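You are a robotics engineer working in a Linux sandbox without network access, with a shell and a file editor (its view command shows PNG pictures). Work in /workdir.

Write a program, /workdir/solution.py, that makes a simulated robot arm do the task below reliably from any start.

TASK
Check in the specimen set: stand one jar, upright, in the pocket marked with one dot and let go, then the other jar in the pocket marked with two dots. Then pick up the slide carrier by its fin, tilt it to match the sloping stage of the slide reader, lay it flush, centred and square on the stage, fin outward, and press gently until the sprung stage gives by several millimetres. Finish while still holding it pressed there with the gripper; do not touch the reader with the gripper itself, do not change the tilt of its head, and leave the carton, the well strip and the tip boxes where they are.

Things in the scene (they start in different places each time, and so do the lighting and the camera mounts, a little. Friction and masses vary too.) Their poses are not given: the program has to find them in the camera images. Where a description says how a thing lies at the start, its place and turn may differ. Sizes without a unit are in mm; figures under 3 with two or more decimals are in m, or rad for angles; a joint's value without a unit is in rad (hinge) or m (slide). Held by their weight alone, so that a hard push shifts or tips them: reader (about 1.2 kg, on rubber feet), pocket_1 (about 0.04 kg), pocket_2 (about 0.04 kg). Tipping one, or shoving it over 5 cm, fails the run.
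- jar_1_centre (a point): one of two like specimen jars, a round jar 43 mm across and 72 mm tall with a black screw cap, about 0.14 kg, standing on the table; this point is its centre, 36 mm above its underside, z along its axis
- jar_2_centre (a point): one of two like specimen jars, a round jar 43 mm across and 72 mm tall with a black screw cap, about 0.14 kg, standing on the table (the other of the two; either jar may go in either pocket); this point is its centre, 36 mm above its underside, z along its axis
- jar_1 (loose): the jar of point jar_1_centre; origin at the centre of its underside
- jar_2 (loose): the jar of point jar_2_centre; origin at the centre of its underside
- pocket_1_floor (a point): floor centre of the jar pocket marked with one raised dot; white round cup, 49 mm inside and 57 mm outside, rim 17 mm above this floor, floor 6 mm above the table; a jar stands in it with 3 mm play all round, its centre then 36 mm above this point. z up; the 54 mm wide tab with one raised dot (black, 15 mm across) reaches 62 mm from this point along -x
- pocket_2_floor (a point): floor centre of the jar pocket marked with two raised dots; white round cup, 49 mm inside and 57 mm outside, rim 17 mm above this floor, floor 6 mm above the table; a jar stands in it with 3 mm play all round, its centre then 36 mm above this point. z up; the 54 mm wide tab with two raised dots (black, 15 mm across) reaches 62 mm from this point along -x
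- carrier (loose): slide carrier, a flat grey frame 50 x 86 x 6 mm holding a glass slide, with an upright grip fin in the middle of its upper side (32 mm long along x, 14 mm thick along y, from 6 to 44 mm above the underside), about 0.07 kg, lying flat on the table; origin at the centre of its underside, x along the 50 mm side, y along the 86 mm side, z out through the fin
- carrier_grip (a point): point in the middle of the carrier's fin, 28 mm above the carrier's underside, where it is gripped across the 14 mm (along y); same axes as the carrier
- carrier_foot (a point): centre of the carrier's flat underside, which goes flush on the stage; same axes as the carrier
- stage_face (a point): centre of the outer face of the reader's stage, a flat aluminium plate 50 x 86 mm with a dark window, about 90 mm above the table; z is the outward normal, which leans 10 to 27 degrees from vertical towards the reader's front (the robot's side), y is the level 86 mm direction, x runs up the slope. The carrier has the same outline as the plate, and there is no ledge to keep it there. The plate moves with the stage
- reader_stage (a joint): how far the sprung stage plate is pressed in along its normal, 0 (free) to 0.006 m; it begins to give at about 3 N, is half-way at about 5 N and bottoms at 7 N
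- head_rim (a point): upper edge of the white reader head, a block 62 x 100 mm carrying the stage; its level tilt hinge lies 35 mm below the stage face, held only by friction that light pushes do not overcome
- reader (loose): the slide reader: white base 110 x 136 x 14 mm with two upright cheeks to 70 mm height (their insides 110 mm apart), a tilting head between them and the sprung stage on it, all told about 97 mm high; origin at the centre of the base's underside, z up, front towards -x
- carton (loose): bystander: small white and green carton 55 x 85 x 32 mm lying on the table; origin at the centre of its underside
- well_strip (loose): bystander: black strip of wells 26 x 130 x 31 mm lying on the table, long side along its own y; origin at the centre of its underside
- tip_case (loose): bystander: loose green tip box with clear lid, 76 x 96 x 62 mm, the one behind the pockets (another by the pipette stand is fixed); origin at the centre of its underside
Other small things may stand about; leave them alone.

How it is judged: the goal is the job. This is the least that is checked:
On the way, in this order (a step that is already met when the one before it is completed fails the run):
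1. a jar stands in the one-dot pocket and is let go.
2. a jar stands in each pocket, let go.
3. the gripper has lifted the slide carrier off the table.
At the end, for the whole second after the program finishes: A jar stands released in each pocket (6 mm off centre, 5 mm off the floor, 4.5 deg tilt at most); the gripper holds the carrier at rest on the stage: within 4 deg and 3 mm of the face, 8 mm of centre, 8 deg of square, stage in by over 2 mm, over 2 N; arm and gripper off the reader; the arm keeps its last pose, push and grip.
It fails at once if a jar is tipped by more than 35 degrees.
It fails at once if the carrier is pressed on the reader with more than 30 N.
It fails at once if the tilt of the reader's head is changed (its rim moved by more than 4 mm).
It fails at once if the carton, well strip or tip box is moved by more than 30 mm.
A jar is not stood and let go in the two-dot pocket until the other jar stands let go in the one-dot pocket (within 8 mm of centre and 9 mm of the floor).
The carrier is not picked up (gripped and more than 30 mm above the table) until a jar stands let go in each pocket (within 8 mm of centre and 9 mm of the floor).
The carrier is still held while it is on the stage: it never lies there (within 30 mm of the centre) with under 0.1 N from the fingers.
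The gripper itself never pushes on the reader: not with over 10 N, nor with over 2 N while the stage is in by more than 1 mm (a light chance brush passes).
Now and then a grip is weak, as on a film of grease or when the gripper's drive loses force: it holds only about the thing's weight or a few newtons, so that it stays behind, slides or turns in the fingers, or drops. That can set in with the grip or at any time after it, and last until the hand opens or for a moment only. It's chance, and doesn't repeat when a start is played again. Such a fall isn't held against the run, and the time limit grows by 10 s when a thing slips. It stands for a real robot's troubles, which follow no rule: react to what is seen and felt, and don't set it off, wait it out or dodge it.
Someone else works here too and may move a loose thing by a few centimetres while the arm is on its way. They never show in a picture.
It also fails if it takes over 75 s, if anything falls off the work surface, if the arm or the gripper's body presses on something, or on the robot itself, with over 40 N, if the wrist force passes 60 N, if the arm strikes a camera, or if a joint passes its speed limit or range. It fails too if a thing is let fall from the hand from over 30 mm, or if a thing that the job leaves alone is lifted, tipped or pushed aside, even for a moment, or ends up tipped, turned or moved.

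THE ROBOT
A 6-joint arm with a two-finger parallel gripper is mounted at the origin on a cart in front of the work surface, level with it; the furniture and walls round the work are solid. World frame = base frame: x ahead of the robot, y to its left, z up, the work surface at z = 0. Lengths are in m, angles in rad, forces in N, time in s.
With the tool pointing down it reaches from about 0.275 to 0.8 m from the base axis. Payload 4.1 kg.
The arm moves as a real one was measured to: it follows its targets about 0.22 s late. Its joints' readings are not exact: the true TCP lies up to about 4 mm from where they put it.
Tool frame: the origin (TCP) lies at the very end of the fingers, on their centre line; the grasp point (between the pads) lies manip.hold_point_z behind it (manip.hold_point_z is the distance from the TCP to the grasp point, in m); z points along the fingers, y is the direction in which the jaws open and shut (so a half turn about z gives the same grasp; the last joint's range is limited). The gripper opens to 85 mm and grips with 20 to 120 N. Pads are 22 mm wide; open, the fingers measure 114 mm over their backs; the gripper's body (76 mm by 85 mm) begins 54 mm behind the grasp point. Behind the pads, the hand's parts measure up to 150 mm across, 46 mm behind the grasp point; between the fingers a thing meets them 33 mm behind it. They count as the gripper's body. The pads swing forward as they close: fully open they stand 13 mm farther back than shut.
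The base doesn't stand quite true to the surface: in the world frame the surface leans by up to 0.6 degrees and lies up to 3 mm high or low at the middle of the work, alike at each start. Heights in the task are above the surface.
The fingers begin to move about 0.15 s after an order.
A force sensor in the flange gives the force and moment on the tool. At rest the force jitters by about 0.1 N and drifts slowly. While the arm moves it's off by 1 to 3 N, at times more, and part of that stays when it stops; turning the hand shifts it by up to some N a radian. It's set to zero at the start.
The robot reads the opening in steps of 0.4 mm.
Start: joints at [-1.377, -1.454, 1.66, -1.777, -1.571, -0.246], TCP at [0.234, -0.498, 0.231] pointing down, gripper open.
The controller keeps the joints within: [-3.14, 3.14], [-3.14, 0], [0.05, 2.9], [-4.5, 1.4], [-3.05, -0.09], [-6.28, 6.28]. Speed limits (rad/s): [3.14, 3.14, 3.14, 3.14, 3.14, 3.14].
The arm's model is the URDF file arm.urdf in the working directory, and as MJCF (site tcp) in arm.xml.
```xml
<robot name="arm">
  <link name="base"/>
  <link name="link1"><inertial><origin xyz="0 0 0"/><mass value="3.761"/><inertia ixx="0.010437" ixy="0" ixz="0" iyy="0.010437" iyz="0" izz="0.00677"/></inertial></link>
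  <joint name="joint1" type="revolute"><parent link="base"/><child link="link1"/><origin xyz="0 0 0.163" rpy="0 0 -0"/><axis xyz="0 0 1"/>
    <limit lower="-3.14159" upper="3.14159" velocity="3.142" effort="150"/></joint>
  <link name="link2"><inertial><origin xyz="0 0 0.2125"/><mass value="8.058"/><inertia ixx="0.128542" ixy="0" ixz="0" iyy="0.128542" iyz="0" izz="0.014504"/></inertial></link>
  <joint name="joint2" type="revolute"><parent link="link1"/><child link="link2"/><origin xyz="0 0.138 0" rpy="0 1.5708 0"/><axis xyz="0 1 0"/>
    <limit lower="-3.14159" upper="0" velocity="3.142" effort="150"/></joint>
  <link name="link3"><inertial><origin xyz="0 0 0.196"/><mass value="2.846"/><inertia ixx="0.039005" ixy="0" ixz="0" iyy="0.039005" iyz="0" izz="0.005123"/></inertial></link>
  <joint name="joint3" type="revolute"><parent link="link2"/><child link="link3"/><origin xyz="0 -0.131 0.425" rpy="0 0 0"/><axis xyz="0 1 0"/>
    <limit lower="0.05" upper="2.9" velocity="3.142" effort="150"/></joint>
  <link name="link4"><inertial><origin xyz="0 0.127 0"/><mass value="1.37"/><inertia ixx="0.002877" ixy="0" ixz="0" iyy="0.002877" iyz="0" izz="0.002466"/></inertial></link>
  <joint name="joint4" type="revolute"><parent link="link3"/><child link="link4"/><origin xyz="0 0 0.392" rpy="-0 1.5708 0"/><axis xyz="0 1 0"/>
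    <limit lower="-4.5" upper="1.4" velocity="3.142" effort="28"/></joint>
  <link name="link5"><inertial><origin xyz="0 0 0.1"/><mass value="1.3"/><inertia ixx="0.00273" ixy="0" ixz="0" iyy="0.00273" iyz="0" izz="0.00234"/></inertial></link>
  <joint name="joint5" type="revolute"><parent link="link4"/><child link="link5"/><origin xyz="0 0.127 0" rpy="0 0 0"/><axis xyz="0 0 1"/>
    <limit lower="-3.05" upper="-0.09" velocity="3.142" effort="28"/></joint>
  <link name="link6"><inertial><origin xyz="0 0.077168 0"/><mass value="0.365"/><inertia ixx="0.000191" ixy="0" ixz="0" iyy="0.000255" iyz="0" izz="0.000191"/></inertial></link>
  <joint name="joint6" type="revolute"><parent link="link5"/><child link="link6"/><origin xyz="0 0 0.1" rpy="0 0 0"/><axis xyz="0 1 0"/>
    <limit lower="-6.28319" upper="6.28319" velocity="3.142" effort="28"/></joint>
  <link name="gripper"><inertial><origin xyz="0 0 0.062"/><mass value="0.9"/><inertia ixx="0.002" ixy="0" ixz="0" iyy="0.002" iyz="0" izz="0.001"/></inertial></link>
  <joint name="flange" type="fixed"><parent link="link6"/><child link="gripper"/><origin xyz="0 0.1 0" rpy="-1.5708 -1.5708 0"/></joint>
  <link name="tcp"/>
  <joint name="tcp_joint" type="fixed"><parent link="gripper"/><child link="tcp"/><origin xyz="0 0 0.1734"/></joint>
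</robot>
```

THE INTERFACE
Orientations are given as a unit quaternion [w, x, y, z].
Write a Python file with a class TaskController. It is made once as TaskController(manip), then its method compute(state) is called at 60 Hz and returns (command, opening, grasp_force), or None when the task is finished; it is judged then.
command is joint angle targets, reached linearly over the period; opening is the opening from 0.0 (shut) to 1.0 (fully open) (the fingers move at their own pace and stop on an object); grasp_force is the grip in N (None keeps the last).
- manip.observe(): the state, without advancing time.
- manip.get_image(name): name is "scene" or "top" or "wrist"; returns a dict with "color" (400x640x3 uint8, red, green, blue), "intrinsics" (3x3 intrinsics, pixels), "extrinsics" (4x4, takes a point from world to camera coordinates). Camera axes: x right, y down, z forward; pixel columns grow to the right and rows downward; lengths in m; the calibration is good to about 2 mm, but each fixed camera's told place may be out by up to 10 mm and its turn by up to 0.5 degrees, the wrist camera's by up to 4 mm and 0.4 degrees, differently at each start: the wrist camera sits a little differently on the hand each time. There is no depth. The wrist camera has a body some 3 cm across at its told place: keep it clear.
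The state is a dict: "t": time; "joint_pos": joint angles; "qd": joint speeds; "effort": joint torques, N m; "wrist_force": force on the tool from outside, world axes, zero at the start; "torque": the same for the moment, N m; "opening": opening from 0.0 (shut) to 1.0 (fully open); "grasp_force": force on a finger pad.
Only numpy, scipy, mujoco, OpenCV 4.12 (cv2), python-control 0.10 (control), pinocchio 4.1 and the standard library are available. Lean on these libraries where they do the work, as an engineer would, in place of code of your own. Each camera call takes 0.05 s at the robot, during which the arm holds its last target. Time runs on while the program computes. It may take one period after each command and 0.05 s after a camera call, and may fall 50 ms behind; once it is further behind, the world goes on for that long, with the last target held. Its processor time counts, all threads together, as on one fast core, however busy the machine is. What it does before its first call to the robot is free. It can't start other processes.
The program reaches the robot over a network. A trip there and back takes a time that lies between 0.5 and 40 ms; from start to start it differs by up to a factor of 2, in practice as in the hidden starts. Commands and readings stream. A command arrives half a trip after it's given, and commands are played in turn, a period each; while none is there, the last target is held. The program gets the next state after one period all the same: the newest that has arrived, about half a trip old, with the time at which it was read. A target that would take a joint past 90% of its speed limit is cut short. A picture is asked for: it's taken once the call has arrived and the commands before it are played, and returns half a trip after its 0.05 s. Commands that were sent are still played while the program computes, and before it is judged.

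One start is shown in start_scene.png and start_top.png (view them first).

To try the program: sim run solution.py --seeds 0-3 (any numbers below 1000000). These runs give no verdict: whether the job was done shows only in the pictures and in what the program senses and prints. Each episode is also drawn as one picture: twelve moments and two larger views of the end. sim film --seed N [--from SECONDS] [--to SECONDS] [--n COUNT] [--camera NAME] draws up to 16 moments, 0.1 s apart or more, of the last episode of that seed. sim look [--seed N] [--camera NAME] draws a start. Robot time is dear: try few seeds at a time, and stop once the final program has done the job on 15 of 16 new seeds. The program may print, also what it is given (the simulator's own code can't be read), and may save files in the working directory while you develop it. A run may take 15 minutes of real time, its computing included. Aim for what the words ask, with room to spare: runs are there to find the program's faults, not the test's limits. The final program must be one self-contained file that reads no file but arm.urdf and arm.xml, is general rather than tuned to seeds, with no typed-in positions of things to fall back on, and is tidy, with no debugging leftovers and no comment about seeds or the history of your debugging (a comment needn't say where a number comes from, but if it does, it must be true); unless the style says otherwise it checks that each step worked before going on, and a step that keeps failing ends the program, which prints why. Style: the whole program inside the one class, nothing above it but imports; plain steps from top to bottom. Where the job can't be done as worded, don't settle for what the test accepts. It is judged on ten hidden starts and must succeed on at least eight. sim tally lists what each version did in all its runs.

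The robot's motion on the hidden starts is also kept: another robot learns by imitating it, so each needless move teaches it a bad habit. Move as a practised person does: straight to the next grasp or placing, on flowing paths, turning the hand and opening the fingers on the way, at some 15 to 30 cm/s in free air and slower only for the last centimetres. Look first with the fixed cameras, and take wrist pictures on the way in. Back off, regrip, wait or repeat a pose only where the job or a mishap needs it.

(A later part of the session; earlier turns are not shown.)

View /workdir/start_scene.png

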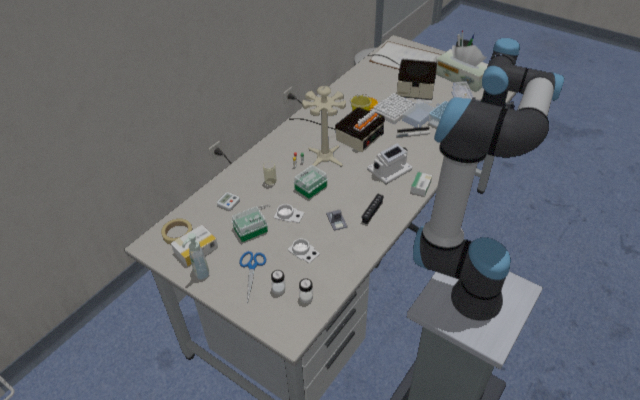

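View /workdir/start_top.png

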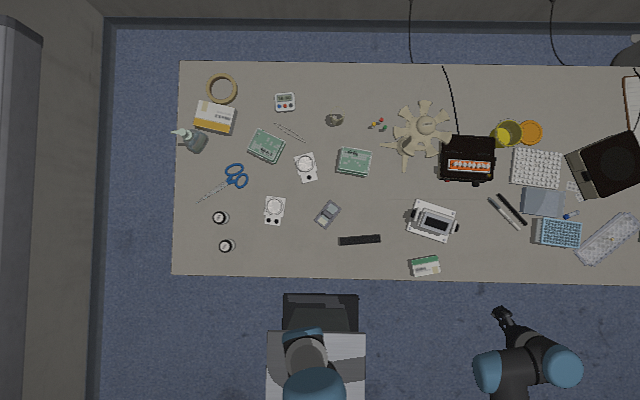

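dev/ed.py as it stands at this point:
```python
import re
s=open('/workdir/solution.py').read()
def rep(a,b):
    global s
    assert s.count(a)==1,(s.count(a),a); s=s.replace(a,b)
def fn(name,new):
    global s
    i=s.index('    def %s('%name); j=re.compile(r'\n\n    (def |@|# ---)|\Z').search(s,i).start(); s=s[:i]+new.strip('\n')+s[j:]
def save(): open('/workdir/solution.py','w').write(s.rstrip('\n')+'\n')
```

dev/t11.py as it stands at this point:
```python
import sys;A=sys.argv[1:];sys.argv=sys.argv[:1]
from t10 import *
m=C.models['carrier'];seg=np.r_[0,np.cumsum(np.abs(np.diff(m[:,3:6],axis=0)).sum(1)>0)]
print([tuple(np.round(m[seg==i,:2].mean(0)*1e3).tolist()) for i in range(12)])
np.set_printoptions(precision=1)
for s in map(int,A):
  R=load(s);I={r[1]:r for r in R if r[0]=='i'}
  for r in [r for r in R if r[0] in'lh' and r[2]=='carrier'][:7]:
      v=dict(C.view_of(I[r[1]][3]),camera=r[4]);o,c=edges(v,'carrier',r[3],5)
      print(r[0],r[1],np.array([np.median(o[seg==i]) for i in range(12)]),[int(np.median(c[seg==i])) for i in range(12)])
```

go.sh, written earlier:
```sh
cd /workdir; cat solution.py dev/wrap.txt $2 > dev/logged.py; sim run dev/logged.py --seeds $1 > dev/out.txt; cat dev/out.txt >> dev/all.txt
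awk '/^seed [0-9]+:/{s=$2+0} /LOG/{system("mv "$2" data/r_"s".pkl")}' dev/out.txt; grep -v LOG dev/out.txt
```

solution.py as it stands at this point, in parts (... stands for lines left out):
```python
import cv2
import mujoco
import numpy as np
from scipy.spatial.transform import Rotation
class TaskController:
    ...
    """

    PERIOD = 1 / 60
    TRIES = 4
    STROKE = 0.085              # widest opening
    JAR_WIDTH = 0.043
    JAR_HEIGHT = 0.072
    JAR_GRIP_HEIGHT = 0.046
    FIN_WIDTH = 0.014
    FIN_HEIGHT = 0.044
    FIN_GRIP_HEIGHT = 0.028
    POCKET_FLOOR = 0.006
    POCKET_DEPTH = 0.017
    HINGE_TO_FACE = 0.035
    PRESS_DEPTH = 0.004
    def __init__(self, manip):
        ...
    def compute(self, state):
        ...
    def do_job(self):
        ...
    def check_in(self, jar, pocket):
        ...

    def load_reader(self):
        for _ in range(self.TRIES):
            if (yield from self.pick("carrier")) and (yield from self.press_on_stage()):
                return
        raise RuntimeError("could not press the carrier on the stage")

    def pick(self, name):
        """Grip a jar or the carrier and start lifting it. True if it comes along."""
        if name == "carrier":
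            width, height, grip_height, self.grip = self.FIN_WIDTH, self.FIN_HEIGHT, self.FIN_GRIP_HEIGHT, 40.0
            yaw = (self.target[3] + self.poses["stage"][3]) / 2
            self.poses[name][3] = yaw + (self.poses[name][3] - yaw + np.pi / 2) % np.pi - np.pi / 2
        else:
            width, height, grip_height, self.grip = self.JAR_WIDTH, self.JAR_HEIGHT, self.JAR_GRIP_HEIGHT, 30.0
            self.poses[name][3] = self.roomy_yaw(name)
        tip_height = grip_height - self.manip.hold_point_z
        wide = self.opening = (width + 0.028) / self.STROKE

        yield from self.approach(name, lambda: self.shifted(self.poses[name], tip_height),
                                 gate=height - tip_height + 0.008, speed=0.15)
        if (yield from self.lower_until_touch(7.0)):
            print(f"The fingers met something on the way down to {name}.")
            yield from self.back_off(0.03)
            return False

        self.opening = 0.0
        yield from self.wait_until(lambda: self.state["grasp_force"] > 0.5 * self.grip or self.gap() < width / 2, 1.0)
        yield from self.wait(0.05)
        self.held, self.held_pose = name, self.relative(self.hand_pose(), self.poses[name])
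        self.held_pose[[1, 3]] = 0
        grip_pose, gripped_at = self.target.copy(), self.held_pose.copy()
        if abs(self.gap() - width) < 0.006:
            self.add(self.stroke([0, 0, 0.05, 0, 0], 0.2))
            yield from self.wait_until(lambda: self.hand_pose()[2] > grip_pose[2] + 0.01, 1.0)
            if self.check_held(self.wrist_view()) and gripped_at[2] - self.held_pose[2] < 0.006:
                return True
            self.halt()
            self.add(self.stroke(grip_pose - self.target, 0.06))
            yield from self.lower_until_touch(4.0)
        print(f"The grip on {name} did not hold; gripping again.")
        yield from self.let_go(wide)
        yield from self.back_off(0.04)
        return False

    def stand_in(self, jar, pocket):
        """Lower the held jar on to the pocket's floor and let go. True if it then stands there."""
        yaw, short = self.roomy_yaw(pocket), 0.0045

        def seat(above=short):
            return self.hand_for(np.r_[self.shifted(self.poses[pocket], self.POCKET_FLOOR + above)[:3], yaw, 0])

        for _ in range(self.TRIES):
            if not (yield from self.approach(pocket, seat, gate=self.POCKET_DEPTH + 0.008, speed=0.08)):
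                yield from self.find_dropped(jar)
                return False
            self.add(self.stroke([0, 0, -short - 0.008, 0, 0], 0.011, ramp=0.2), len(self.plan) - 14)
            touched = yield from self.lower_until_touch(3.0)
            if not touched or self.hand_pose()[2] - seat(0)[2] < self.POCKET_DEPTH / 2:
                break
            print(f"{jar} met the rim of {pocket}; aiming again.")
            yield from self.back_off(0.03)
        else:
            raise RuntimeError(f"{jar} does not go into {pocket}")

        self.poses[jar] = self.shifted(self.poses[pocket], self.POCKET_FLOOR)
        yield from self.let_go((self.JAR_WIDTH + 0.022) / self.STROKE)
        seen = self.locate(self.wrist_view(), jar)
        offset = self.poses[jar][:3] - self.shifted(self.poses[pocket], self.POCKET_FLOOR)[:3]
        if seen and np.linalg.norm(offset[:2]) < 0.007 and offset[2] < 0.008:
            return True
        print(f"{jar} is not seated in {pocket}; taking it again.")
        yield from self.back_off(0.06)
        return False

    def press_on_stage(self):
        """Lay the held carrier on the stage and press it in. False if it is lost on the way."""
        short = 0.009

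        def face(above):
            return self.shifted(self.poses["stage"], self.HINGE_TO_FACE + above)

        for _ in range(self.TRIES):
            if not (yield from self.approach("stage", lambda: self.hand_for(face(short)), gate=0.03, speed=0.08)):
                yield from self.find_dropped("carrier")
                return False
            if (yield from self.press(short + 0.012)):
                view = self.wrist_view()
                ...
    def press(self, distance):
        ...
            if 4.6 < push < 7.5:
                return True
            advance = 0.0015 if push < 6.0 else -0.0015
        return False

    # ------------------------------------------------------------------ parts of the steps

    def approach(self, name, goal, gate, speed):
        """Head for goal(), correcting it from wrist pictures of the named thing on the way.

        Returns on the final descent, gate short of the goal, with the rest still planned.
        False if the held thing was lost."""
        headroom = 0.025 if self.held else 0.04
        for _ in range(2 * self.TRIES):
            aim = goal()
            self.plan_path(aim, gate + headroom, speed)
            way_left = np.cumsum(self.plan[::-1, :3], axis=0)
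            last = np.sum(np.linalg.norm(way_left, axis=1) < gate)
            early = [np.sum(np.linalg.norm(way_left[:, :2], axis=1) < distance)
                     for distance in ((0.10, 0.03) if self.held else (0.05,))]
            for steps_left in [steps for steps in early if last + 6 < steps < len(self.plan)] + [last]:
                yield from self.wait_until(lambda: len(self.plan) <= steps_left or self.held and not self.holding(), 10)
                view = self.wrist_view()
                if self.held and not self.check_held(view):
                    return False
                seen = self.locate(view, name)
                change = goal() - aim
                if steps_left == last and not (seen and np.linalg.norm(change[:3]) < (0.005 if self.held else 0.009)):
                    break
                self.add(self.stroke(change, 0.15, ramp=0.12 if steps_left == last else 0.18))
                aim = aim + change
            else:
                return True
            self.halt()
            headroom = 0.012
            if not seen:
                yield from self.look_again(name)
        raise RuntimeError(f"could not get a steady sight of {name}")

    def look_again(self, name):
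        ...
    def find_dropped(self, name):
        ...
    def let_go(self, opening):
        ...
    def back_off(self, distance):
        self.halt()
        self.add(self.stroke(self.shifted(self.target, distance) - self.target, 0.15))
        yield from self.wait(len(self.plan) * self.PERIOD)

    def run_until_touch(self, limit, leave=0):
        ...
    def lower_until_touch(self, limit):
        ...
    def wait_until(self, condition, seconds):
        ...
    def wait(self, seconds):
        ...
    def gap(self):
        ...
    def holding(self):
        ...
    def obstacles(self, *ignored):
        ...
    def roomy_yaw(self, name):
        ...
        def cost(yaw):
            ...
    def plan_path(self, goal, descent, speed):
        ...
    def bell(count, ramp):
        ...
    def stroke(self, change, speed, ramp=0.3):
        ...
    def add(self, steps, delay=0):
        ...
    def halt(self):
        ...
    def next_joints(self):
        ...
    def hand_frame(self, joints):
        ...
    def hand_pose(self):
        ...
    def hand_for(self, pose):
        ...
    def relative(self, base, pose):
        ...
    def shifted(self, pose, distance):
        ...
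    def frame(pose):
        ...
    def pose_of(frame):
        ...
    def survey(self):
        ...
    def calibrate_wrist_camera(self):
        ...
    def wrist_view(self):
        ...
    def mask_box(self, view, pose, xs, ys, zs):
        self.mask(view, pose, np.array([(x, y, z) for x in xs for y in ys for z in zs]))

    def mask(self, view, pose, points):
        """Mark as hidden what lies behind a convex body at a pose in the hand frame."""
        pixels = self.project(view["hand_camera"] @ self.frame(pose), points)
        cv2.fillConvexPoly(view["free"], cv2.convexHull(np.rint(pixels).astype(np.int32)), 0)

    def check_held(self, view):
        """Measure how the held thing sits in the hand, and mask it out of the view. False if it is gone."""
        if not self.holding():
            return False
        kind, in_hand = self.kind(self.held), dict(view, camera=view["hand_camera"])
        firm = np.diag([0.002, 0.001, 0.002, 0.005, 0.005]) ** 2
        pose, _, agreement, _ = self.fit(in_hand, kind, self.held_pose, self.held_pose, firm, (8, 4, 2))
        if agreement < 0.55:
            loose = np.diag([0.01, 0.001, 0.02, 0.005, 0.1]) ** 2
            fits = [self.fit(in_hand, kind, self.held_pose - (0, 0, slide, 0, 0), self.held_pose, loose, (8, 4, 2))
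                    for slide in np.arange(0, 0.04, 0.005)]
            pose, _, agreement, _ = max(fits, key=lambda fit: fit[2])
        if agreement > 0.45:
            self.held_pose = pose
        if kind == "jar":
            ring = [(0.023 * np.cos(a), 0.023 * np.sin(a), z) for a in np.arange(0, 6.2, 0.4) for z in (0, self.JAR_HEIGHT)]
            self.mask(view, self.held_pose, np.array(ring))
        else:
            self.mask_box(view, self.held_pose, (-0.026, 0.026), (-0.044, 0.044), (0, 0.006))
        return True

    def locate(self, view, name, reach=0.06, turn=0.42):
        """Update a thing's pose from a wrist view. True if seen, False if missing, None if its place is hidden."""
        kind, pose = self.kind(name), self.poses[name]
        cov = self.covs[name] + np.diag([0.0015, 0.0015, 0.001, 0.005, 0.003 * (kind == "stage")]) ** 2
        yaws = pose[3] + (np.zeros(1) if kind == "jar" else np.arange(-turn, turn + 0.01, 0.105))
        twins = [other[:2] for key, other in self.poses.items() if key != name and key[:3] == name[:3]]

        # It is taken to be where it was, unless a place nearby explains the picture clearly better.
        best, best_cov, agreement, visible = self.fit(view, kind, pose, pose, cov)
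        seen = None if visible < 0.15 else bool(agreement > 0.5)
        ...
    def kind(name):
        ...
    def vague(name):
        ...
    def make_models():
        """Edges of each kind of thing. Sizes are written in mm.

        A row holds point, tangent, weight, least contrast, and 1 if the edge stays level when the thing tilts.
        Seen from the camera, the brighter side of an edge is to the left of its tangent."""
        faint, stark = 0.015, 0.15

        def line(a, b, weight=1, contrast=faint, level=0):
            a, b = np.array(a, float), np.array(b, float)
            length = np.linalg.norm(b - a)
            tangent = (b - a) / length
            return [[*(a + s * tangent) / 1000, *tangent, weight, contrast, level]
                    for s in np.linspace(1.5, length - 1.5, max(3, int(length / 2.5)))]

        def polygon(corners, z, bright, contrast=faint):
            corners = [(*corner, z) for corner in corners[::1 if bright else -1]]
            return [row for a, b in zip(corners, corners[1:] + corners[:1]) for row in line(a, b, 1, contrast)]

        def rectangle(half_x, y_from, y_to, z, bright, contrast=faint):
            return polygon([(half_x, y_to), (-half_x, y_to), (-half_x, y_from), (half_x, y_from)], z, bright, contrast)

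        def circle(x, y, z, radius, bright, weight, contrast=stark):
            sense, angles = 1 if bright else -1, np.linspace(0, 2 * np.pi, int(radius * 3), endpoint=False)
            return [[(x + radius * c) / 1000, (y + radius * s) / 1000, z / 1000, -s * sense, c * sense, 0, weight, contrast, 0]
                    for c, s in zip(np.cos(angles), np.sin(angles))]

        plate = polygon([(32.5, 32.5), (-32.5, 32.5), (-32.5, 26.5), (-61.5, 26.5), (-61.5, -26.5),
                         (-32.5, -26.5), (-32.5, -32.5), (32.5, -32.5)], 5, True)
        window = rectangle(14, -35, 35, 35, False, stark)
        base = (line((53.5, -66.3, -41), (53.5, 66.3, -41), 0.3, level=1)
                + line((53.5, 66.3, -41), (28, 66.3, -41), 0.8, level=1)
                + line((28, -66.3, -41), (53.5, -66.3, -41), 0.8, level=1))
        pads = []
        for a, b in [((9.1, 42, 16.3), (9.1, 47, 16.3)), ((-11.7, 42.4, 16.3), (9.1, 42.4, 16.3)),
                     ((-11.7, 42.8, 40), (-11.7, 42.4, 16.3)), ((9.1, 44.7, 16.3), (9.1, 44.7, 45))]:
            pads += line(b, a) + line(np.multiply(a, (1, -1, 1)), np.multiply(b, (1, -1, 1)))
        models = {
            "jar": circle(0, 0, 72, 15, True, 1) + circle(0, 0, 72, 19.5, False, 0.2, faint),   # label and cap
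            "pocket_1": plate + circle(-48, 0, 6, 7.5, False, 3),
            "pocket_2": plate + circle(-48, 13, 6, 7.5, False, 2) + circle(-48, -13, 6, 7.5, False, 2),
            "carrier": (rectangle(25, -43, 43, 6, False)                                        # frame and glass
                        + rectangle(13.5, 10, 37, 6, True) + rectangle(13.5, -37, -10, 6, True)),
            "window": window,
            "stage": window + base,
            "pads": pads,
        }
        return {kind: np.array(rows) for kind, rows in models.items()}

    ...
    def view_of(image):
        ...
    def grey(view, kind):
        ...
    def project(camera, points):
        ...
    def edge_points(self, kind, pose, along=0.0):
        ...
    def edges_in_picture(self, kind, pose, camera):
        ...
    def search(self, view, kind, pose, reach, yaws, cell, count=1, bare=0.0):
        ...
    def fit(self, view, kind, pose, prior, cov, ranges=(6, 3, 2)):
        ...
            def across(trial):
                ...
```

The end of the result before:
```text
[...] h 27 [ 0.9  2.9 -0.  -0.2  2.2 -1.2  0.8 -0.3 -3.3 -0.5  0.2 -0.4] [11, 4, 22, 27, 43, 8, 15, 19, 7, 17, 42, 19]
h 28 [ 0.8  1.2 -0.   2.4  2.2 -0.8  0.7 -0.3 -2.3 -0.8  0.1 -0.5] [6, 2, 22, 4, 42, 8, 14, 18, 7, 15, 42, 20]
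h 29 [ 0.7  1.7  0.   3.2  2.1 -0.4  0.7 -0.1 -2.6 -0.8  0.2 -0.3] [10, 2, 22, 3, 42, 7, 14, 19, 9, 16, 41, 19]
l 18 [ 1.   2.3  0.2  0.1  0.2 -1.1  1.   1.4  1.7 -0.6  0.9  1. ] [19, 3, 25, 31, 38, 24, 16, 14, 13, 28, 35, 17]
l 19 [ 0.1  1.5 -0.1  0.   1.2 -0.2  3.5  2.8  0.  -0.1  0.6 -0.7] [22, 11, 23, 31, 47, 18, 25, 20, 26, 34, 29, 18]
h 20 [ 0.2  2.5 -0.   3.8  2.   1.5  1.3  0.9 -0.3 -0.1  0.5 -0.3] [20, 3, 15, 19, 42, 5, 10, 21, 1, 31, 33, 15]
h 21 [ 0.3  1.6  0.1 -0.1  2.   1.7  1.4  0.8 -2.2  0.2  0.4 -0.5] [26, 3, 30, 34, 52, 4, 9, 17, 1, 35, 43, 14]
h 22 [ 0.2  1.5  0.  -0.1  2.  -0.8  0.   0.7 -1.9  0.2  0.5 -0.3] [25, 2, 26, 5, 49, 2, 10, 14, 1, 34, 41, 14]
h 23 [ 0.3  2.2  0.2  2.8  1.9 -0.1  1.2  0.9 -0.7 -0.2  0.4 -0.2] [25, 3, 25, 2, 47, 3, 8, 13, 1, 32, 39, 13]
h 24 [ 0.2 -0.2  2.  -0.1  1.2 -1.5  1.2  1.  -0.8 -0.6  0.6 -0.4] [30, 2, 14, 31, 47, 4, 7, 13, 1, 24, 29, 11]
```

```bash
cd /workdir/dev; python - <<'E'
from ed import *
rep('''            "carrier": (rectangle(25, -43, 43, 6, False)                                        # frame and glass
                        + rectangle(13.5, 10, 37, 6, True) + rectangle(13.5, -37, -10, 6, True)),
''','''            "carrier": rim + rectangle(13.5, 10.3, 36.9, 3.5, True) + rectangle(13.5, -36.9, -10.3, 3.5, True),
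''')
rep('''        window = rectangle(''','''        # The side of the carrier that faces the wrist camera shows down to its underside.
        rim = (line((25, -43, 5), (-25, -43, 5)) + line((-25, -43, 5), (-25, 43, 5))
               + line((-25, 43, 5), (25, 43, 5)) + line((25, 43, 1), (25, -43, 1)))
        # Between the fingers, the shape of the label and the cap's near lower edge tell how a jar leans.
        label = np.multiply(circle(0, 0, 72, 15, True, 1), [1.01] + [1] * 8).tolist()
        skirt = [row for row in circle(0, 0, 54.6, 20.5, False, 1) if row[0] > 0.011]
        window = rectangle(''')
rep('''   # label and cap
''','''
            "held_jar": label + skirt,
''')
fn('check_held','''
    def check_held(self, view):
        """Measure how the held thing sits in the hand, and mask it out of the view. False if it is gone."""
        if not self.holding():
            return False
        kind, in_hand = "carrier" if self.held == "carrier" else "held_jar", dict(view, camera=view["hand_camera"])
        loose = np.diag([0.01, 0.001, 0.02, 0.005, 0.15]) ** 2
        firm = np.diag([0.002, 0.001, 0.002, 0.005, 0.003]) ** 2 if kind == "carrier" else loose
        pose, _, agreement, _ = self.fit(in_hand, kind, self.held_pose, self.held_pose, firm, (8, 4, 2))
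        if agreement < 0.55:
            # It may have slid along the fingers, or swung about the grasp point.
            lever = self.manip.hold_point_z - self.held_pose[2]
            fits = [self.fit(in_hand, kind, self.held_pose + (lever * swing, 0, -slide, 0, swing), self.held_pose, loose, (8, 4, 2))
                    for slide in np.arange(-0.004, 0.04, 0.005) for swing in (-0.15, 0, 0.15)]
            slipped, _, better, _ = max(fits, key=lambda fit: fit[2])
            if better > agreement + 0.15:
                pose, agreement = slipped, better
        if agreement > 0.45:
            self.held_pose = pose
        if kind == "carrier":
            self.mask_box(view, self.held_pose, (-0.026, 0.026), (-0.044, 0.044), (0, 0.006))
        else:
            ring = [(0.023 * np.cos(a), 0.023 * np.sin(a), z) for a in np.arange(0, 6.2, 0.4) for z in (0, self.JAR_HEIGHT)]
            self.mask(view, self.held_pose, np.array(ring))
        return True
''')
fn('pick','''
    def pick(self, name):
        """Go down to a jar or the carrier, grip it and start lifting it. True if it comes along."""
        if name == "carrier":
            width, height, grip_height, self.grip = self.FIN_WIDTH, self.FIN_HEIGHT, self.FIN_GRIP_HEIGHT, 40.0
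            yaw = (self.target[3] + self.poses["stage"][3]) / 2
            self.poses[name][3] = yaw + (self.poses[name][3] - yaw + np.pi / 2) % np.pi - np.pi / 2
        else:
            width, height, grip_height, self.grip = self.JAR_WIDTH, self.JAR_HEIGHT, self.JAR_GRIP_HEIGHT, 30.0
            self.poses[name][3] = self.roomy_yaw(name)
        tip_height = grip_height - self.manip.hold_point_z
        wide = self.opening = (width + 0.028) / self.STROKE

        def grip_pose():
            return self.shifted(self.poses[name], tip_height)

        yield from self.approach(name, grip_pose, gate=height - tip_height + 0.008, speed=0.14)
        for _ in range(self.TRIES):
            if (yield from self.lower_until_touch(7.0)):
                print(f"The fingers met something on the way down to {name}.")
                break
            if (yield from self.grip_and_lift(name, width)):
                return True
            print(f"The grip on {name} did not hold; gripping again.")
            yield from self.let_go(wide)
            if not self.locate(self.wrist_view(), name) or np.linalg.norm((grip_pose() - self.target)[:2]) > 0.01:
                break
            self.add(self.stroke(grip_pose() - self.target, 0.1, ramp=0.2))
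        yield from self.back_off(0.04)
        return False

    def grip_and_lift(self, name, width):
        """Close the fingers and start to lift. If the thing does not come along firmly, leave it standing."""
        self.opening = 0.0
        yield from self.wait_until(lambda: self.state["grasp_force"] > 0.5 * self.grip or self.gap() < width / 2, 0.8)
        yield from self.wait(0.05)
        if abs(self.gap() - width) > 0.006 or self.state["grasp_force"] < 0.5 * self.grip:
            return False
        self.held, self.held_pose = name, self.relative(self.hand_pose(), self.poses[name]) * (1, 0, 1, 0, 1)
        start, hang = self.hand_pose()[2], self.held_pose[2]
        self.add(self.stroke([0, 0, 0.05, 0, 0], 0.2))
        yield from self.wait_until(lambda: self.hand_pose()[2] > start + 0.008, 1.0)
        if self.check_held(self.wrist_view()) and self.held_pose[2] > hang - 0.004 and self.state["grasp_force"] > 0.5 * self.grip:
            return True
        self.halt()
        yield from self.wait(0.3)
        if self.check_held(self.wrist_view()):
            above = self.target[2] + self.held_pose[2] - (start + hang)
            if above > 0.003:
                self.add(self.stroke([0, 0, -above, 0, 0], 0.04, ramp=0.2))
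                yield from self.lower_until_touch(3.0)
        return False
''')
fn('stand_in','''
    def stand_in(self, jar, pocket):
        """Lower the held jar on to the pocket's floor and let go. True if it then stands there."""
        yaw, over_rim, over_floor = self.roomy_yaw(pocket), self.POCKET_DEPTH + 0.002, 0.004

        def seat(above):
            return self.hand_for(np.r_[self.shifted(self.poses[pocket], self.POCKET_FLOOR + above)[:3], yaw, 0])

        for _ in range(self.TRIES):
            if not (yield from self.approach(pocket, lambda: seat(over_rim), gate=0.012, speed=0.1)):
                yield from self.find_dropped(jar)
                return False
            self.add(self.stroke([0, 0, over_floor - over_rim, 0, 0], 0.04, ramp=0.2), len(self.plan) - 10)
            self.add(self.stroke([0, 0, -over_floor - 0.006, 0, 0], 0.011, ramp=0.2), len(self.plan) - 12)
            touched = yield from self.lower_until_touch(3.0)
            if not touched or self.hand_pose()[2] < seat(0.006)[2]:
                break
            print(f"{jar} met the rim of {pocket}; aiming again.")
            yield from self.back_off(0.025)
        else:
            raise RuntimeError(f"{jar} does not go into {pocket}")

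        floor = self.shifted(self.poses[pocket], self.POCKET_FLOOR)
        self.poses[jar], self.covs[jar] = floor.copy(), self.vague(jar)
        yield from self.let_go((self.JAR_WIDTH + 0.028) / self.STROKE)
        seen = self.locate(self.wrist_view(), jar)
        offset = self.poses[jar] - floor
        if seen and np.linalg.norm(offset[:2]) < 0.007 and offset[2] < 0.007:
            return True
        print(f"{jar} is not seated in {pocket}; taking it again.")
        yield from self.back_off(0.06)
        return False
''')
rep('''        self.add(self.stroke(self.shifted(self.target, distance) - self.target, 0.15))
        yield from self.wait(len(self.plan) * self.PERIOD)''','''        self.add(self.stroke(self.shifted(self.target, distance) - self.target, 0.15, ramp=0.2))
        yield from self.wait(len(self.plan) * self.PERIOD / 2)''')
rep("JAR_GRIP_HEIGHT = 0.046","JAR_GRIP_HEIGHT = 0.048")
# narrow the fingers for the carrier only once they are clear of the jar
rep('''        wide = self.opening = (width + 0.028) / self.STROKE
''','''        wide = (width + 0.028) / self.STROKE
''')
rep("0.008, speed=0.14)","0.008, speed=0.14, opening=wide)")
rep("def approach(self, name, goal, gate, speed):","def approach(self, name, goal, gate, speed, opening=0.0):")
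rep('''            for steps_left in [steps''','''            if opening < self.opening:      # the fingers must first be clear of what they have let go
                yield from self.wait_until(lambda: self.target[2] > 0.085 or len(self.plan) <= last + 20, 2)
            self.opening = opening
            for steps_left in [steps''')
save()
E
python t11.py 0 1 | grep -v "^l 23"|head -8; sed -i "s/s.kind(s.held), s.held_pose/'carrier' if s.held=='carrier' else 'held_jar', s.held_pose/; s/for f in s.fits), 'gap/for f in s.fits[:1]+[max(s.fits,key=lambda f:f[2])]*(len(s.fits)>1) ) if s.fits else '', 'gap/; s/, s.u(b), s.u(s.held_pose)/, s.u(s.held_pose)/" wrap.txt; bash go.sh 2-5
```

```text
[(-0.0, -43.0), (-25.0, 0.0), (0.0, 43.0), (25.0, -0.0), (0.0, 37.0), (-14.0, 24.0), (-0.0, 10.0), (14.0, 24.0), (0.0, -10.0), (-14.0, -24.0), (-0.0, -37.0), (14.0, -24.0)]
l 24 [ 0.4  2.2  0.4 -2.3 -0.3 -1.8  0.2  4.4 -0.5 -2.  -0.3  1.4] [10, 10, 21, 29, 33, 26, 35, 23, 33, 14, 19, 11]
l 25 [ 0.2  2.3  0.4 -2.3 -0.1 -2.   1.4  0.8 -0.7 -1.9 -0.3  1.8] [10, 9, 20, 33, 32, 27, 25, 21, 34, 15, 21, 11]
h 26 [ 0.6  1.7  0.9  2.9 -0.1 -1.4  1.4  3.4 -0.9 -3.5 -0.6  1.1] [10, 2, 29, 24, 34, 6, 9, 19, 2, 17, 21, 10]
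h 27 [ 1.2  1.9  1.  -4.4 -0.1 -3.3  1.1  3.2 -0.8 -3.6 -0.7  2. ] [11, 3, 23, 29, 43, 8, 10, 19, 5, 17, 40, 19]
h 28 [ 1.2  1.3  1.   1.4 -0.1 -3.1  1.4  3.2 -0.8 -3.8 -0.7  2. ] [7, 2, 22, 5, 42, 7, 10, 18, 6, 15, 43, 20]
h 29 [ 1.   0.9  1.   2.  -0.1 -2.9  1.5  3.4 -4.  -3.8 -0.6  2.2] [10, 2, 22, 6, 42, 7, 10, 18, 7, 16, 43, 19]
l 18 [ 1.6  3.1  0.1 -3.1  0.7 -2.9  0.5  3.   2.3 -2.6 -0.7  2.7] [19, 2, 20, 31, 38, 24, 16, 20, 9, 24, 36, 16]
seed 2: ran (23.72 s, 0.6 s of it while the program computed)
  peaks (forces smoothed over 0.04 s; joint_speed as a share of its limit): {'wrist_N': 14.27, 'joint_speed': 0.34}; upsets: ['jar_1 was moved 19 mm at 3.4 s']
  printed:
     3.65 #4 jar_1    True [446.9 263.3   1.2  -8.3   0. ] d 11.4 0.04/1.00 0.78/1.00 0.10/1.00 7ms
     4.23 #5 jar_1    True [445.6 260.5   1.4  -8.3   0. ] d 3.0 0.88/1.00 0.88/1.00 0.21/1.00 7ms
     5.58 #6   held True [  2.    0.6 -27.3  -0.    1.4] 1.00/0.83 gap 40.1 F 30
     6.83 #7   held True [  2.2   0.6 -27.3  -0.    1.5] 1.00/0.83 gap 40.1 F 30
     6.83 #7 pocket_1 True [550.1 -50.9   3.5   9.5  -0. ] d 11.2 0.22/1.00 0.83/1.00 0.41/1.00 23ms
     7.19 #8   held True [  2.1   0.6 -27.3  -0.    1.4] 1.00/0.83 gap 40.1 F 30
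     7.19 #8 pocket_1 True [549.7 -50.3   3.2   9.4  -0. ] d 0.7 0.85/0.94 0.89/0.93 0.37/0.97 27ms
     7.67 #9   held True [  2.1   0.6 -27.3  -0.    1.4] 1.00/0.83 gap 40.1 F 30
     7.67 #9 pocket_1 True [549.7 -49.6   3.2   9.4  -0. ] d 0.8 0.87/0.36 0.89/0.36 0.10/0.85 27ms
     8.90 touch [548.1 -49.9  35.6  -8.3  -1.4] foot z 8.4
     9.13 #10 jar_1    True [547.3 -47.8   7.2   9.4  -0. ] d 2.9 0.89/0.94 0.89/0.94 0.08/0.95 8ms
    10.63 #11 jar_2    True [523.  268.8   0.5  -8.3  -0. ] d 14.2 0.06/0.69 0.08/1.00 0.73/0.44 7ms
    11.23 #12 jar_2    True [523.9 265.    1.8  -8.3   0. ] d 3.9 0.89/1.00 0.90/1.00 0.14/1.00 10ms
    12.56 #13   held True [  0.9   0.  -27.9   0.    0.9] 1.00/0.88 gap 41.6 F 31
    13.09 #14   held True [  1.    0.  -27.9   0.    0.9] 1.00/0.88 gap 41.6 F 31
    13.09 #14 pocket_2 True [573.1 115.5   4.    0.3  -0. ] d 10.0 0.07/1.00 0.81/1.00 0.34/1.00 23ms
    13.46 #15   held True [  0.9   0.  -27.9   0.    0.9] 1.00/0.88 gap 41.6 F 31
    13.46 #15 pocket_2 True [572.6 116.2   3.6   0.3  -0. ] d 0.8 0.92/0.85 0.92/0.85 0.25/0.98 30ms
    13.95 #16   held True [  0.9   0.  -27.9   0.    0.9] 1.00/0.88 gap 41.6 F 31
    13.95 #16 pocket_2 True [572.4 117.    3.5   0.3  -0. ] d 0.8 0.91/0.33 0.93/0.32 0.04/0.95 30ms
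    15.15 touch [571.9 117.   36.7  -8.3  -0.9] foot z 8.8
    15.38 #17 jar_2    True [571.3 117.2   8.4   0.3  -0. ] d 1.1 0.84/0.97 0.84/0.97 0.06/0.95 7ms
    16.65 #18 carrier  True [412.  -66.9   3.8  11.5  -0. ] d 11.7 0.34/0.59 0.93/0.44 0.24/1.00 23ms
    17.23 #19 carrier  True [413.5 -65.6   3.8  11.5   0. ] d 2.0 0.81/0.95 0.80/0.95 0.39/0.95 27ms
    18.51 #20   held True [ 0.3 -0.3 -8.7 -0.1 -0. ] 0.81/0.57 gap 13.6 F 39
    19.48 #21   held True [ 0.2 -0.3 -8.9 -0.1 -0. ] 0.61/0.56 gap 13.6 F 39
    19.48 #21 stage    True [ 552.2 -284.5   56.4   -9.3   17.7] d 9.2 0.22/1.00 0.87/1.00 0.52/1.00 31ms
    19.89 #22   held True [ -1.8  -0.4 -12.2  -0.1  -0. ] 0.76/0.56 gap 13.3 F 46
    19.89 #22 stage    True [ 551.9 -282.7   57.    -9.2   17.7] d 1.8 0.99/1.00 0.99/1.00 0.52/1.00 27ms
    20.38 #23   held True [ -1.8  -0.4 -12.2  -0.1  -0. ] 0.59/0.56 gap 13.3 F 46
    20.38 #23 stage    True [ 551.8 -281.6   57.5   -9.2   17.8] d 1.2 0.99/0.58 0.99/0.58 0.56/0.58 27ms
    21.47 touch [ 538.4 -279.   105.7   -9.    17.8] foot z 93.5
    22.13 press True dF 4.9 [ 0.1 -0.1 -0.9  0.   0. ]
    22.13 #24   held True [ -1.9  -0.4 -12.2  -0.2  -0. ] 0.72/0.56 gap 13.3 F 47
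    22.13 #24 stage    True [ 552.2 -281.8   57.9   -9.2   17.7] d 0.4 0.99/0.29 0.00/1.00 0.00/1.00 27ms
    Done: the jars are in their pockets and the carrier is pressed on the stage.
    END 22.13 [ 539.7 -279.3  102.2   -9.    17.8]
    22.13 #27   held True [ -1.9  -0.4 -12.3  -0.2  -0. ] 0.73/0.56 gap 13.3 F 47
seed 3: ran (23.51 s, 0.6 s of it while the program computed)
  peaks (forces smoothed over 0.04 s; joint_speed as a share of its limit): {'wrist_N': 12.32, 'joint_speed': 0.36}; upsets: ['jar_1 was moved 25 mm at 3.2 s']
  printed:
     3.72 #4 jar_1    True [384.7 318.2   1.6  -1.8  -0. ] d 12.4 0.11/1.00 0.89/1.00 0.11/1.00 7ms
     4.30 #5 jar_1    True [384.7 315.    2.9  -1.8  -0. ] d 3.2 0.94/1.00 0.94/1.00 0.17/1.00 7ms
     5.62 #6   held True [ -0.    0.5 -27.8   0.   -0.2] 1.00/0.83 gap 41.2 F 30
     6.12 #7   held True [ -0.    0.5 -27.8   0.   -0.1] 1.00/0.83 gap 41.2 F 30
     6.12 #7 pocket_1 True [491.8 221.8   2.8  10.2  -0. ] d 8.8 0.25/1.00 0.88/1.00 0.40/1.00 26ms
     6.48 #8   held True [ -0.1   0.5 -27.8   0.   -0.2] 1.00/0.83 gap 41.2 F 30
     6.48 #8 pocket_1 True [490.7 222.1   3.5  10.3  -0. ] d 1.2 0.94/0.91 0.94/0.91 0.44/0.91 27ms
     7.17 #9   held True [ -0.    0.5 -27.8   0.   -0.1] 1.00/0.83 gap 41.2 F 30
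     7.17 #9 pocket_1 True [491.9 221.6   3.8  10.2  -0. ] d 1.3 0.76/0.37 0.16/0.86 0.18/0.94 27ms
     8.29 touch [492.  221.1  37.8  28.2   0.1] foot z 10.0
     8.53 #10 jar_1    True [492.3 222.   10.3  10.2  -0. ] d 0.6 0.89/0.96 0.89/0.96 0.03/0.94 11ms
     9.22 #11 jar_2    True [483.  333.9   0.6  38.2  -0. ] d 35.7 0.07/1.00 0.87/1.00 0.22/1.00 7ms
     9.91 #12 jar_2    True [484.2 329.6   1.7  38.2  -0. ] d 4.4 0.16/1.00 0.95/1.00 0.18/1.00 7ms
    11.22 #13   held True [  1.3   0.6 -26.2  -0.    0.7] 1.00/0.81 gap 40.5 F 30
    12.70 #14   held True [  1.3   0.6 -26.2  -0.    0.7] 1.00/0.81 gap 40.5 F 30
    12.70 #14 pocket_2 True [594.6  -7.    1.6   1.8   0. ] d 8.3 0.25/0.53 0.76/0.57 0.40/0.70 23ms
    13.07 #15   held True [  1.3   0.6 -26.2  -0.    0.8] 1.00/0.81 gap 40.5 F 30
    13.07 #15 pocket_2 True [595.5  -4.7   1.9   1.7   0. ] d 2.5 0.72/0.33 0.26/0.60 0.11/0.95 27ms
    13.75 #16   held True [  1.3   0.7 -26.2  -0.    0.7] 1.00/0.81 gap 40.5 F 30
    13.75 #16 pocket_2 True [595.5  -3.9   2.1   1.5  -0. ] d 0.8 0.65/0.39 0.63/0.39 0.09/0.82 26ms
    14.77 touch [595.   -5.   35.5  38.2  -0.8] foot z 9.4
    15.00 #17 jar_2    True [595.   -2.7   9.4   1.5  -0. ] d 1.2 0.88/0.87 0.88/0.87 0.04/0.99 7ms
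    16.00 #18 carrier  True [521.3 125.8   9.5  91.5   0. ] d 11.8 0.12/1.00 0.65/1.00 0.23/0.87 23ms
    16.62 #19 carrier  True [520.4 125.6   6.9  91.7   0. ] d 1.0 0.87/0.95 0.87/0.95 0.35/0.95 22ms
    17.89 #20   held True [-0.1  0.  -9.9  0.   0. ] 0.85/0.55 gap 13.3 F 40
    19.12 #21   held True [ -0.2   0.1 -10.    0.1   0. ] 0.76/0.55 gap 13.3 F 40
    19.12 #21 stage    True [ 484.4 -189.2   55.1    0.5   18.3] d 5.6 0.72/0.23 0.36/0.54 0.17/0.84 27ms
    19.52 #22   held True [ -0.3   0.1 -10.1   0.1   0. ] 0.66/0.55 gap 13.3 F 40
    19.52 #22 stage    True [ 483.1 -176.7   59.1    1.1   11.6] d 12.6 0.49/0.61 0.98/0.55 0.11/1.00 27ms
    20.07 #23   held True [-0.2  0.  -9.9  0.1  0. ] 0.61/0.55 gap 13.3 F 40
    20.07 #23 stage    True [ 483.1 -175.9   59.1    0.9   11.6] d 0.8 1.00/0.60 1.00/0.60 0.26/1.00 27ms
    21.27 touch [ 473.9 -176.1  104.8    0.8   11.5] foot z 94.8
    21.93 press True dF 5.0 [ 0.1 -0.1 -2.2  0.   0. ]
    21.93 #24   held True [ -0.4   0.  -10.1   0.1   0. ] 0.77/0.55 gap 13.3 F 40
    21.93 #24 stage    True [ 484.  -175.8   58.9    0.8   11.6] d 0.9 0.92/0.29 0.33/0.73 0.08/1.00 31ms
    Done: the jars are in their pockets and the carrier is pressed on the stage.
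    END 21.93 [ 474.9 -176.1  101.1    0.8   11.6]
    21.93 #27   held True [ -0.3   0.  -10.1   0.    0. ] 0.75/0.55 gap 13.3 F 40
seed 4: ran (24.95 s, 0.69 s of it while the program computed)
  peaks (forces smoothed over 0.04 s; joint_speed as a share of its limit): {'wrist_N': 11.26, 'joint_speed': 0.34}
  printed:
     3.38 #4 jar_1    True [379.3 195.4  -1.2 -12.8   0. ] d 1.3 0.86/0.79 0.86/0.79 0.09/1.00 7ms
     3.98 #5 jar_1    True [379.1 192.3  -0.4 -12.8   0. ] d 3.1 0.91/1.00 0.92/1.00 0.08/1.00 7ms
     5.32 #6   held True [  3.1   0.8 -26.3  -0.    2. ] 1.00/0.81 gap 40.8 F 30
     5.96 #7   held True [  3.    0.8 -26.3  -0.    1.9] 1.00/0.81 gap 40.8 F 30
     5.96 #7 pocket_1 True [564.7 188.5   1.   14.   -0. ] d 3.8 0.95/0.69 0.95/0.69 0.59/0.67 27ms
     6.32 #8   held True [  3.    0.8 -26.3  -0.    1.9] 1.00/0.81 gap 40.8 F 30
     6.32 #8 pocket_1 True [563.4 188.    2.1  13.9  -0. ] d 1.4 0.94/0.91 0.93/0.91 0.48/0.88 27ms
     6.83 #9   held True [  3.1   0.8 -26.4  -0.    1.9] 1.00/0.81 gap 40.8 F 30
     6.83 #9 pocket_1 True [562.9 187.3   2.6  14.   -0. ] d 0.8 0.93/0.38 0.39/0.99 0.93/0.39 27ms
     7.94 touch [560.7 187.   35.6 -12.8  -1.9] foot z 9.2
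     8.19 #10 jar_1    True [560.5 188.3   7.9  14.   -0. ] d 2.6 0.87/0.96 0.87/0.96 0.06/1.00 11ms
     9.05 #11 jar_2    True [510.6 302.2   0.4  -9.8   0. ] d 3.3 0.86/0.45 0.09/0.96 0.87/0.45 11ms
     9.69 #12 jar_2    True [512.  300.    0.8  -9.8   0. ] d 2.6 0.92/1.00 0.92/1.00 0.16/1.00 11ms
    11.04 #13   held True [  2.6   0.1 -26.6   0.    1.5] 1.00/0.83 gap 40.8 F 30
    11.92 #14   held True [  2.5   0.  -26.6   0.    1.3] 1.00/0.83 gap 40.8 F 30
    11.92 #14 pocket_2 True [630.4  93.2   1.8   1.7  -0. ] d 7.0 0.16/1.00 0.92/0.99 0.30/1.00 26ms
    12.29 #15   held True [  2.5   0.1 -26.6   0.    1.3] 1.00/0.83 gap 40.8 F 30
    12.29 #15 pocket_2 True [629.2  93.8   1.9   1.6  -0. ] d 1.3 0.97/1.00 0.98/1.00 0.30/0.98 29ms
    12.99 #16   held True [  2.7   0.1 -26.6   0.    1.5] 1.00/0.83 gap 40.8 F 30
    12.99 #16 pocket_2 True [628.8  94.2   1.8   1.7  -0. ] d 0.6 0.96/0.32 0.10/0.72 0.96/0.32 27ms
    14.05 touch [626.8  94.5  35.5  -9.8  -1.5] foot z 8.9
    14.30 #17 jar_2    True [626.5  93.9   8.    1.7  -0. ] d 2.3 0.87/0.97 0.87/0.97 0.08/1.00 7ms
    15.43 #18 carrier  True [456.9   8.    3.8 -54.9  -0. ] d 5.6 0.75/0.72 0.72/0.72 0.41/0.88 19ms
    16.02 #19 carrier  True [457.5   8.7   4.5 -54.9  -0. ] d 0.9 0.86/0.94 0.86/0.94 0.40/0.95 19ms
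    17.30 #20   held True [ -0.5  -0.1 -21.    0.1   0.3] 0.50/0.60 0.87/0.62 gap 14.0 F 5
    17.68 #21   held True [ -0.6  -0.3 -38.7   0.1   0.8] 0.30/0.61 0.85/0.74 gap 13.6 F 7
    The grip on carrier did not hold; gripping again.
    18.00 #22 carrier  True [457.    9.1   4.6 -54.8   0. ] d 0.7 0.84/0.74 0.85/0.74 0.37/0.77 24ms
    19.31 #23   held True [-0.  -0.2 -9.4  0.1 -0. ] 0.84/0.55 gap 13.6 F 39
    20.43 #24   held True [ 0.  -0.2 -9.3  0.2 -0. ] 0.69/0.55 gap 13.6 F 39
    20.43 #24 stage    True [ 509.7 -280.6   58.5  -19.1   18.5] d 9.9 0.27/0.92 0.96/0.85 0.54/0.90 27ms
    20.83 #25   held True [-0.  -0.2 -9.4  0.2 -0. ] 0.72/0.55 gap 13.6 F 39
    20.83 #25 stage    True [ 509.2 -280.6   58.4  -19.2   18.5] d 0.6 0.99/0.99 0.99/0.99 0.43/1.00 31ms
    21.34 #26   held True [-0.1 -0.1 -9.5  0.2 -0. ] 0.51/0.55 0.55/0.61 gap 13.6 F 39
    21.34 #26 stage    True [ 508.9 -280.8   58.7  -19.1   18.6] d 0.4 0.99/0.56 0.99/0.56 0.46/0.66 30ms
    22.70 touch [ 495.4 -276.   101.3  -19.4   18.6] foot z 91.9
    23.35 press True dF 5.4 [ 0.1 -0.  -3.3  0.   0. ]
    23.35 #27   held True [-0.2 -0.1 -9.5  0.2 -0. ] 0.73/0.55 gap 13.6 F 40
    23.35 #27 stage    True [ 509.5 -281.    58.2  -19.2   18.7] d 0.6 1.00/0.29 0.16/0.68 0.28/0.55 27ms
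    Done: the jars are in their pockets and the carrier is pressed on the stage.
    END 23.35 [ 496.7 -276.4   97.8  -19.4   18.7]
    23.35 #30   held True [-0.2 -0.1 -9.6  0.2 -0. ] 0.73/0.55 gap 13.6 F 40
seed 5: ran (25.08 s, 0.63 s of it while the program computed)
  peaks (forces smoothed over 0.04 s; joint_speed as a share of its limit): {'wrist_N': 13.46, 'joint_speed': 0.29}
  printed:
     3.92 #4 jar_1    True [399.1 358.4  -0.9  -9.    0. ] d 7.4 0.18/0.85 0.85/0.75 0.24/1.00 11ms
     4.52 #5 jar_1    True [398.8 354.8   1.2  -9.    0. ] d 3.7 0.89/1.00 0.90/1.00 0.38/1.00 8ms
     5.86 #6   held True [  2.6   0.4 -26.4  -0.    1.3] 1.00/0.81 gap 40.1 F 30
     7.58 #7   held True [  2.7   0.5 -26.4  -0.    1.3] 1.00/0.81 gap 40.1 F 30
     7.58 #7 pocket_1 True [541.6  -4.9   2.9  -8.5  -0. ] d 2.4 0.93/1.00 0.93/1.00 0.40/1.00 27ms
     7.95 #8   held True [  2.6   0.5 -26.4  -0.    1.3] 1.00/0.81 gap 40.1 F 30
     7.95 #8 pocket_1 True [541.3  -4.2   2.7  -8.7   0. ] d 0.8 0.96/0.94 0.96/0.94 0.42/0.96 27ms
     8.65 #9   held True [  2.7   0.5 -26.4  -0.    1.4] 1.00/0.81 gap 40.1 F 30
     8.65 #9 pocket_1 True [541.3  -3.6   2.8  -8.7   0. ] d 0.7 0.94/0.34 0.95/0.34 0.12/1.00 23ms
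     9.82 touch [539.1  -3.7  35.   -8.9  -1.4] foot z 8.6
    10.07 #10 jar_1    True [538.9  -1.4   7.3  -8.7   0. ] d 3.2 0.88/0.90 0.88/0.90 0.08/0.94 9ms
    11.53 #11 jar_2    False [450.  288.    0.   -7.5   0. ] d 0.0 0.31/0.32 0.14/0.86 0.11/1.00 11ms
    12.14 #12 jar_2    True [443.3 290.    1.7  -7.5  -0. ] d 7.0 0.18/1.00 0.93/1.00 0.26/1.00 8ms
    13.48 #13   held True [  0.1   0.3 -27.6   0.   -0.1] 1.00/0.83 gap 40.5 F 31
    14.10 #14   held True [  0.1   0.3 -27.6   0.   -0.1] 1.00/0.83 gap 40.5 F 31
    14.10 #14 pocket_2 True [534.5 142.9   3.9   0.6  -0. ] d 2.8 0.91/1.00 0.93/1.00 0.28/1.00 27ms
    14.47 #15   held True [  0.1   0.3 -27.6   0.   -0.1] 1.00/0.83 gap 40.5 F 31
    14.47 #15 pocket_2 True [534.1 143.3   4.    0.3  -0. ] d 0.6 0.99/0.86 0.99/0.85 0.34/1.00 27ms
    14.97 #16   held True [  0.1   0.3 -27.7   0.   -0.1] 1.00/0.83 gap 40.5 F 31
    14.97 #16 pocket_2 True [534.  143.7   3.7   0.2  -0. ] d 0.4 0.94/0.30 0.92/0.30 0.16/0.53 23ms
    16.23 touch [533.8 143.4  36.3  -7.5   0.1] foot z 8.6
    16.48 #17 jar_2    True [534.6 143.8   8.9   0.2  -0. ] d 0.7 0.88/0.96 0.89/0.96 0.06/0.94 8ms
    17.88 #18 carrier  True [ 447.3 -116.7    3.6    9.8   -0. ] d 3.8 0.85/0.73 0.82/0.73 0.36/0.91 27ms
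    18.47 #19 carrier  True [ 447.8 -116.1    4.3    9.9   -0. ] d 0.7 0.83/0.93 0.83/0.93 0.37/0.95 23ms
    19.74 #20   held True [ 0.1 -0.2 -9.2 -0.1 -0. ] 0.82/0.55 gap 13.6 F 39
    20.61 #21   held True [ 0.1 -0.3 -9.2 -0.1 -0. ] 0.85/0.55 gap 13.6 F 39
    20.61 #21 stage    True [ 549.5 -319.4   58.2   -2.5   17.8] d 1.5 0.90/1.00 0.89/1.00 0.51/1.00 27ms
    21.02 #22   held True [ 0.2 -0.3 -9.3 -0.2 -0. ] 0.82/0.55 gap 13.6 F 39
    21.02 #22 stage    True [ 549.3 -318.5   58.9   -2.5   17.7] d 1.0 0.99/0.80 0.99/0.80 0.53/0.74 31ms
    21.54 #23   held True [ 0.2 -0.2 -9.2 -0.2 -0. ] 0.61/0.55 gap 13.6 F 39
    21.54 #23 stage    True [ 549.4 -318.6   58.9   -2.5   17.7] d 0.1 0.97/0.58 0.97/0.58 0.57/0.57 27ms
    22.83 touch [ 535.6 -317.7  101.5   -2.3   17.7] foot z 92.3
    23.48 press True dF 4.9 [ 0.2 -0.1 -3.1  0.   0. ]
    23.48 #24   held True [-0.1 -0.3 -9.7 -0.2 -0. ] 0.70/0.55 gap 13.6 F 40
    23.48 #24 stage    True [ 549.8 -318.4   58.8   -2.5   17.7] d 0.5 1.00/0.29 0.27/0.55 0.00/1.00 27ms
    Done: the jars are in their pockets and the carrier is pressed on the stage.
    END 23.48 [ 537.  -317.9   98.    -2.3   17.7]
    23.48 #27   held True [-0.1 -0.3 -9.7 -0.2 -0. ] 0.73/0.55 gap 13.6 F 40
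seed 2 drawn, picture: /workdir/pics/film_22_2.png
seed 3 drawn, picture: /workdir/pics/film_22_3.png
seed 4 drawn, picture: /workdir/pics/film_22_4.png
seed 5 drawn, picture: /workdir/pics/film_22_5.png
4 run
```

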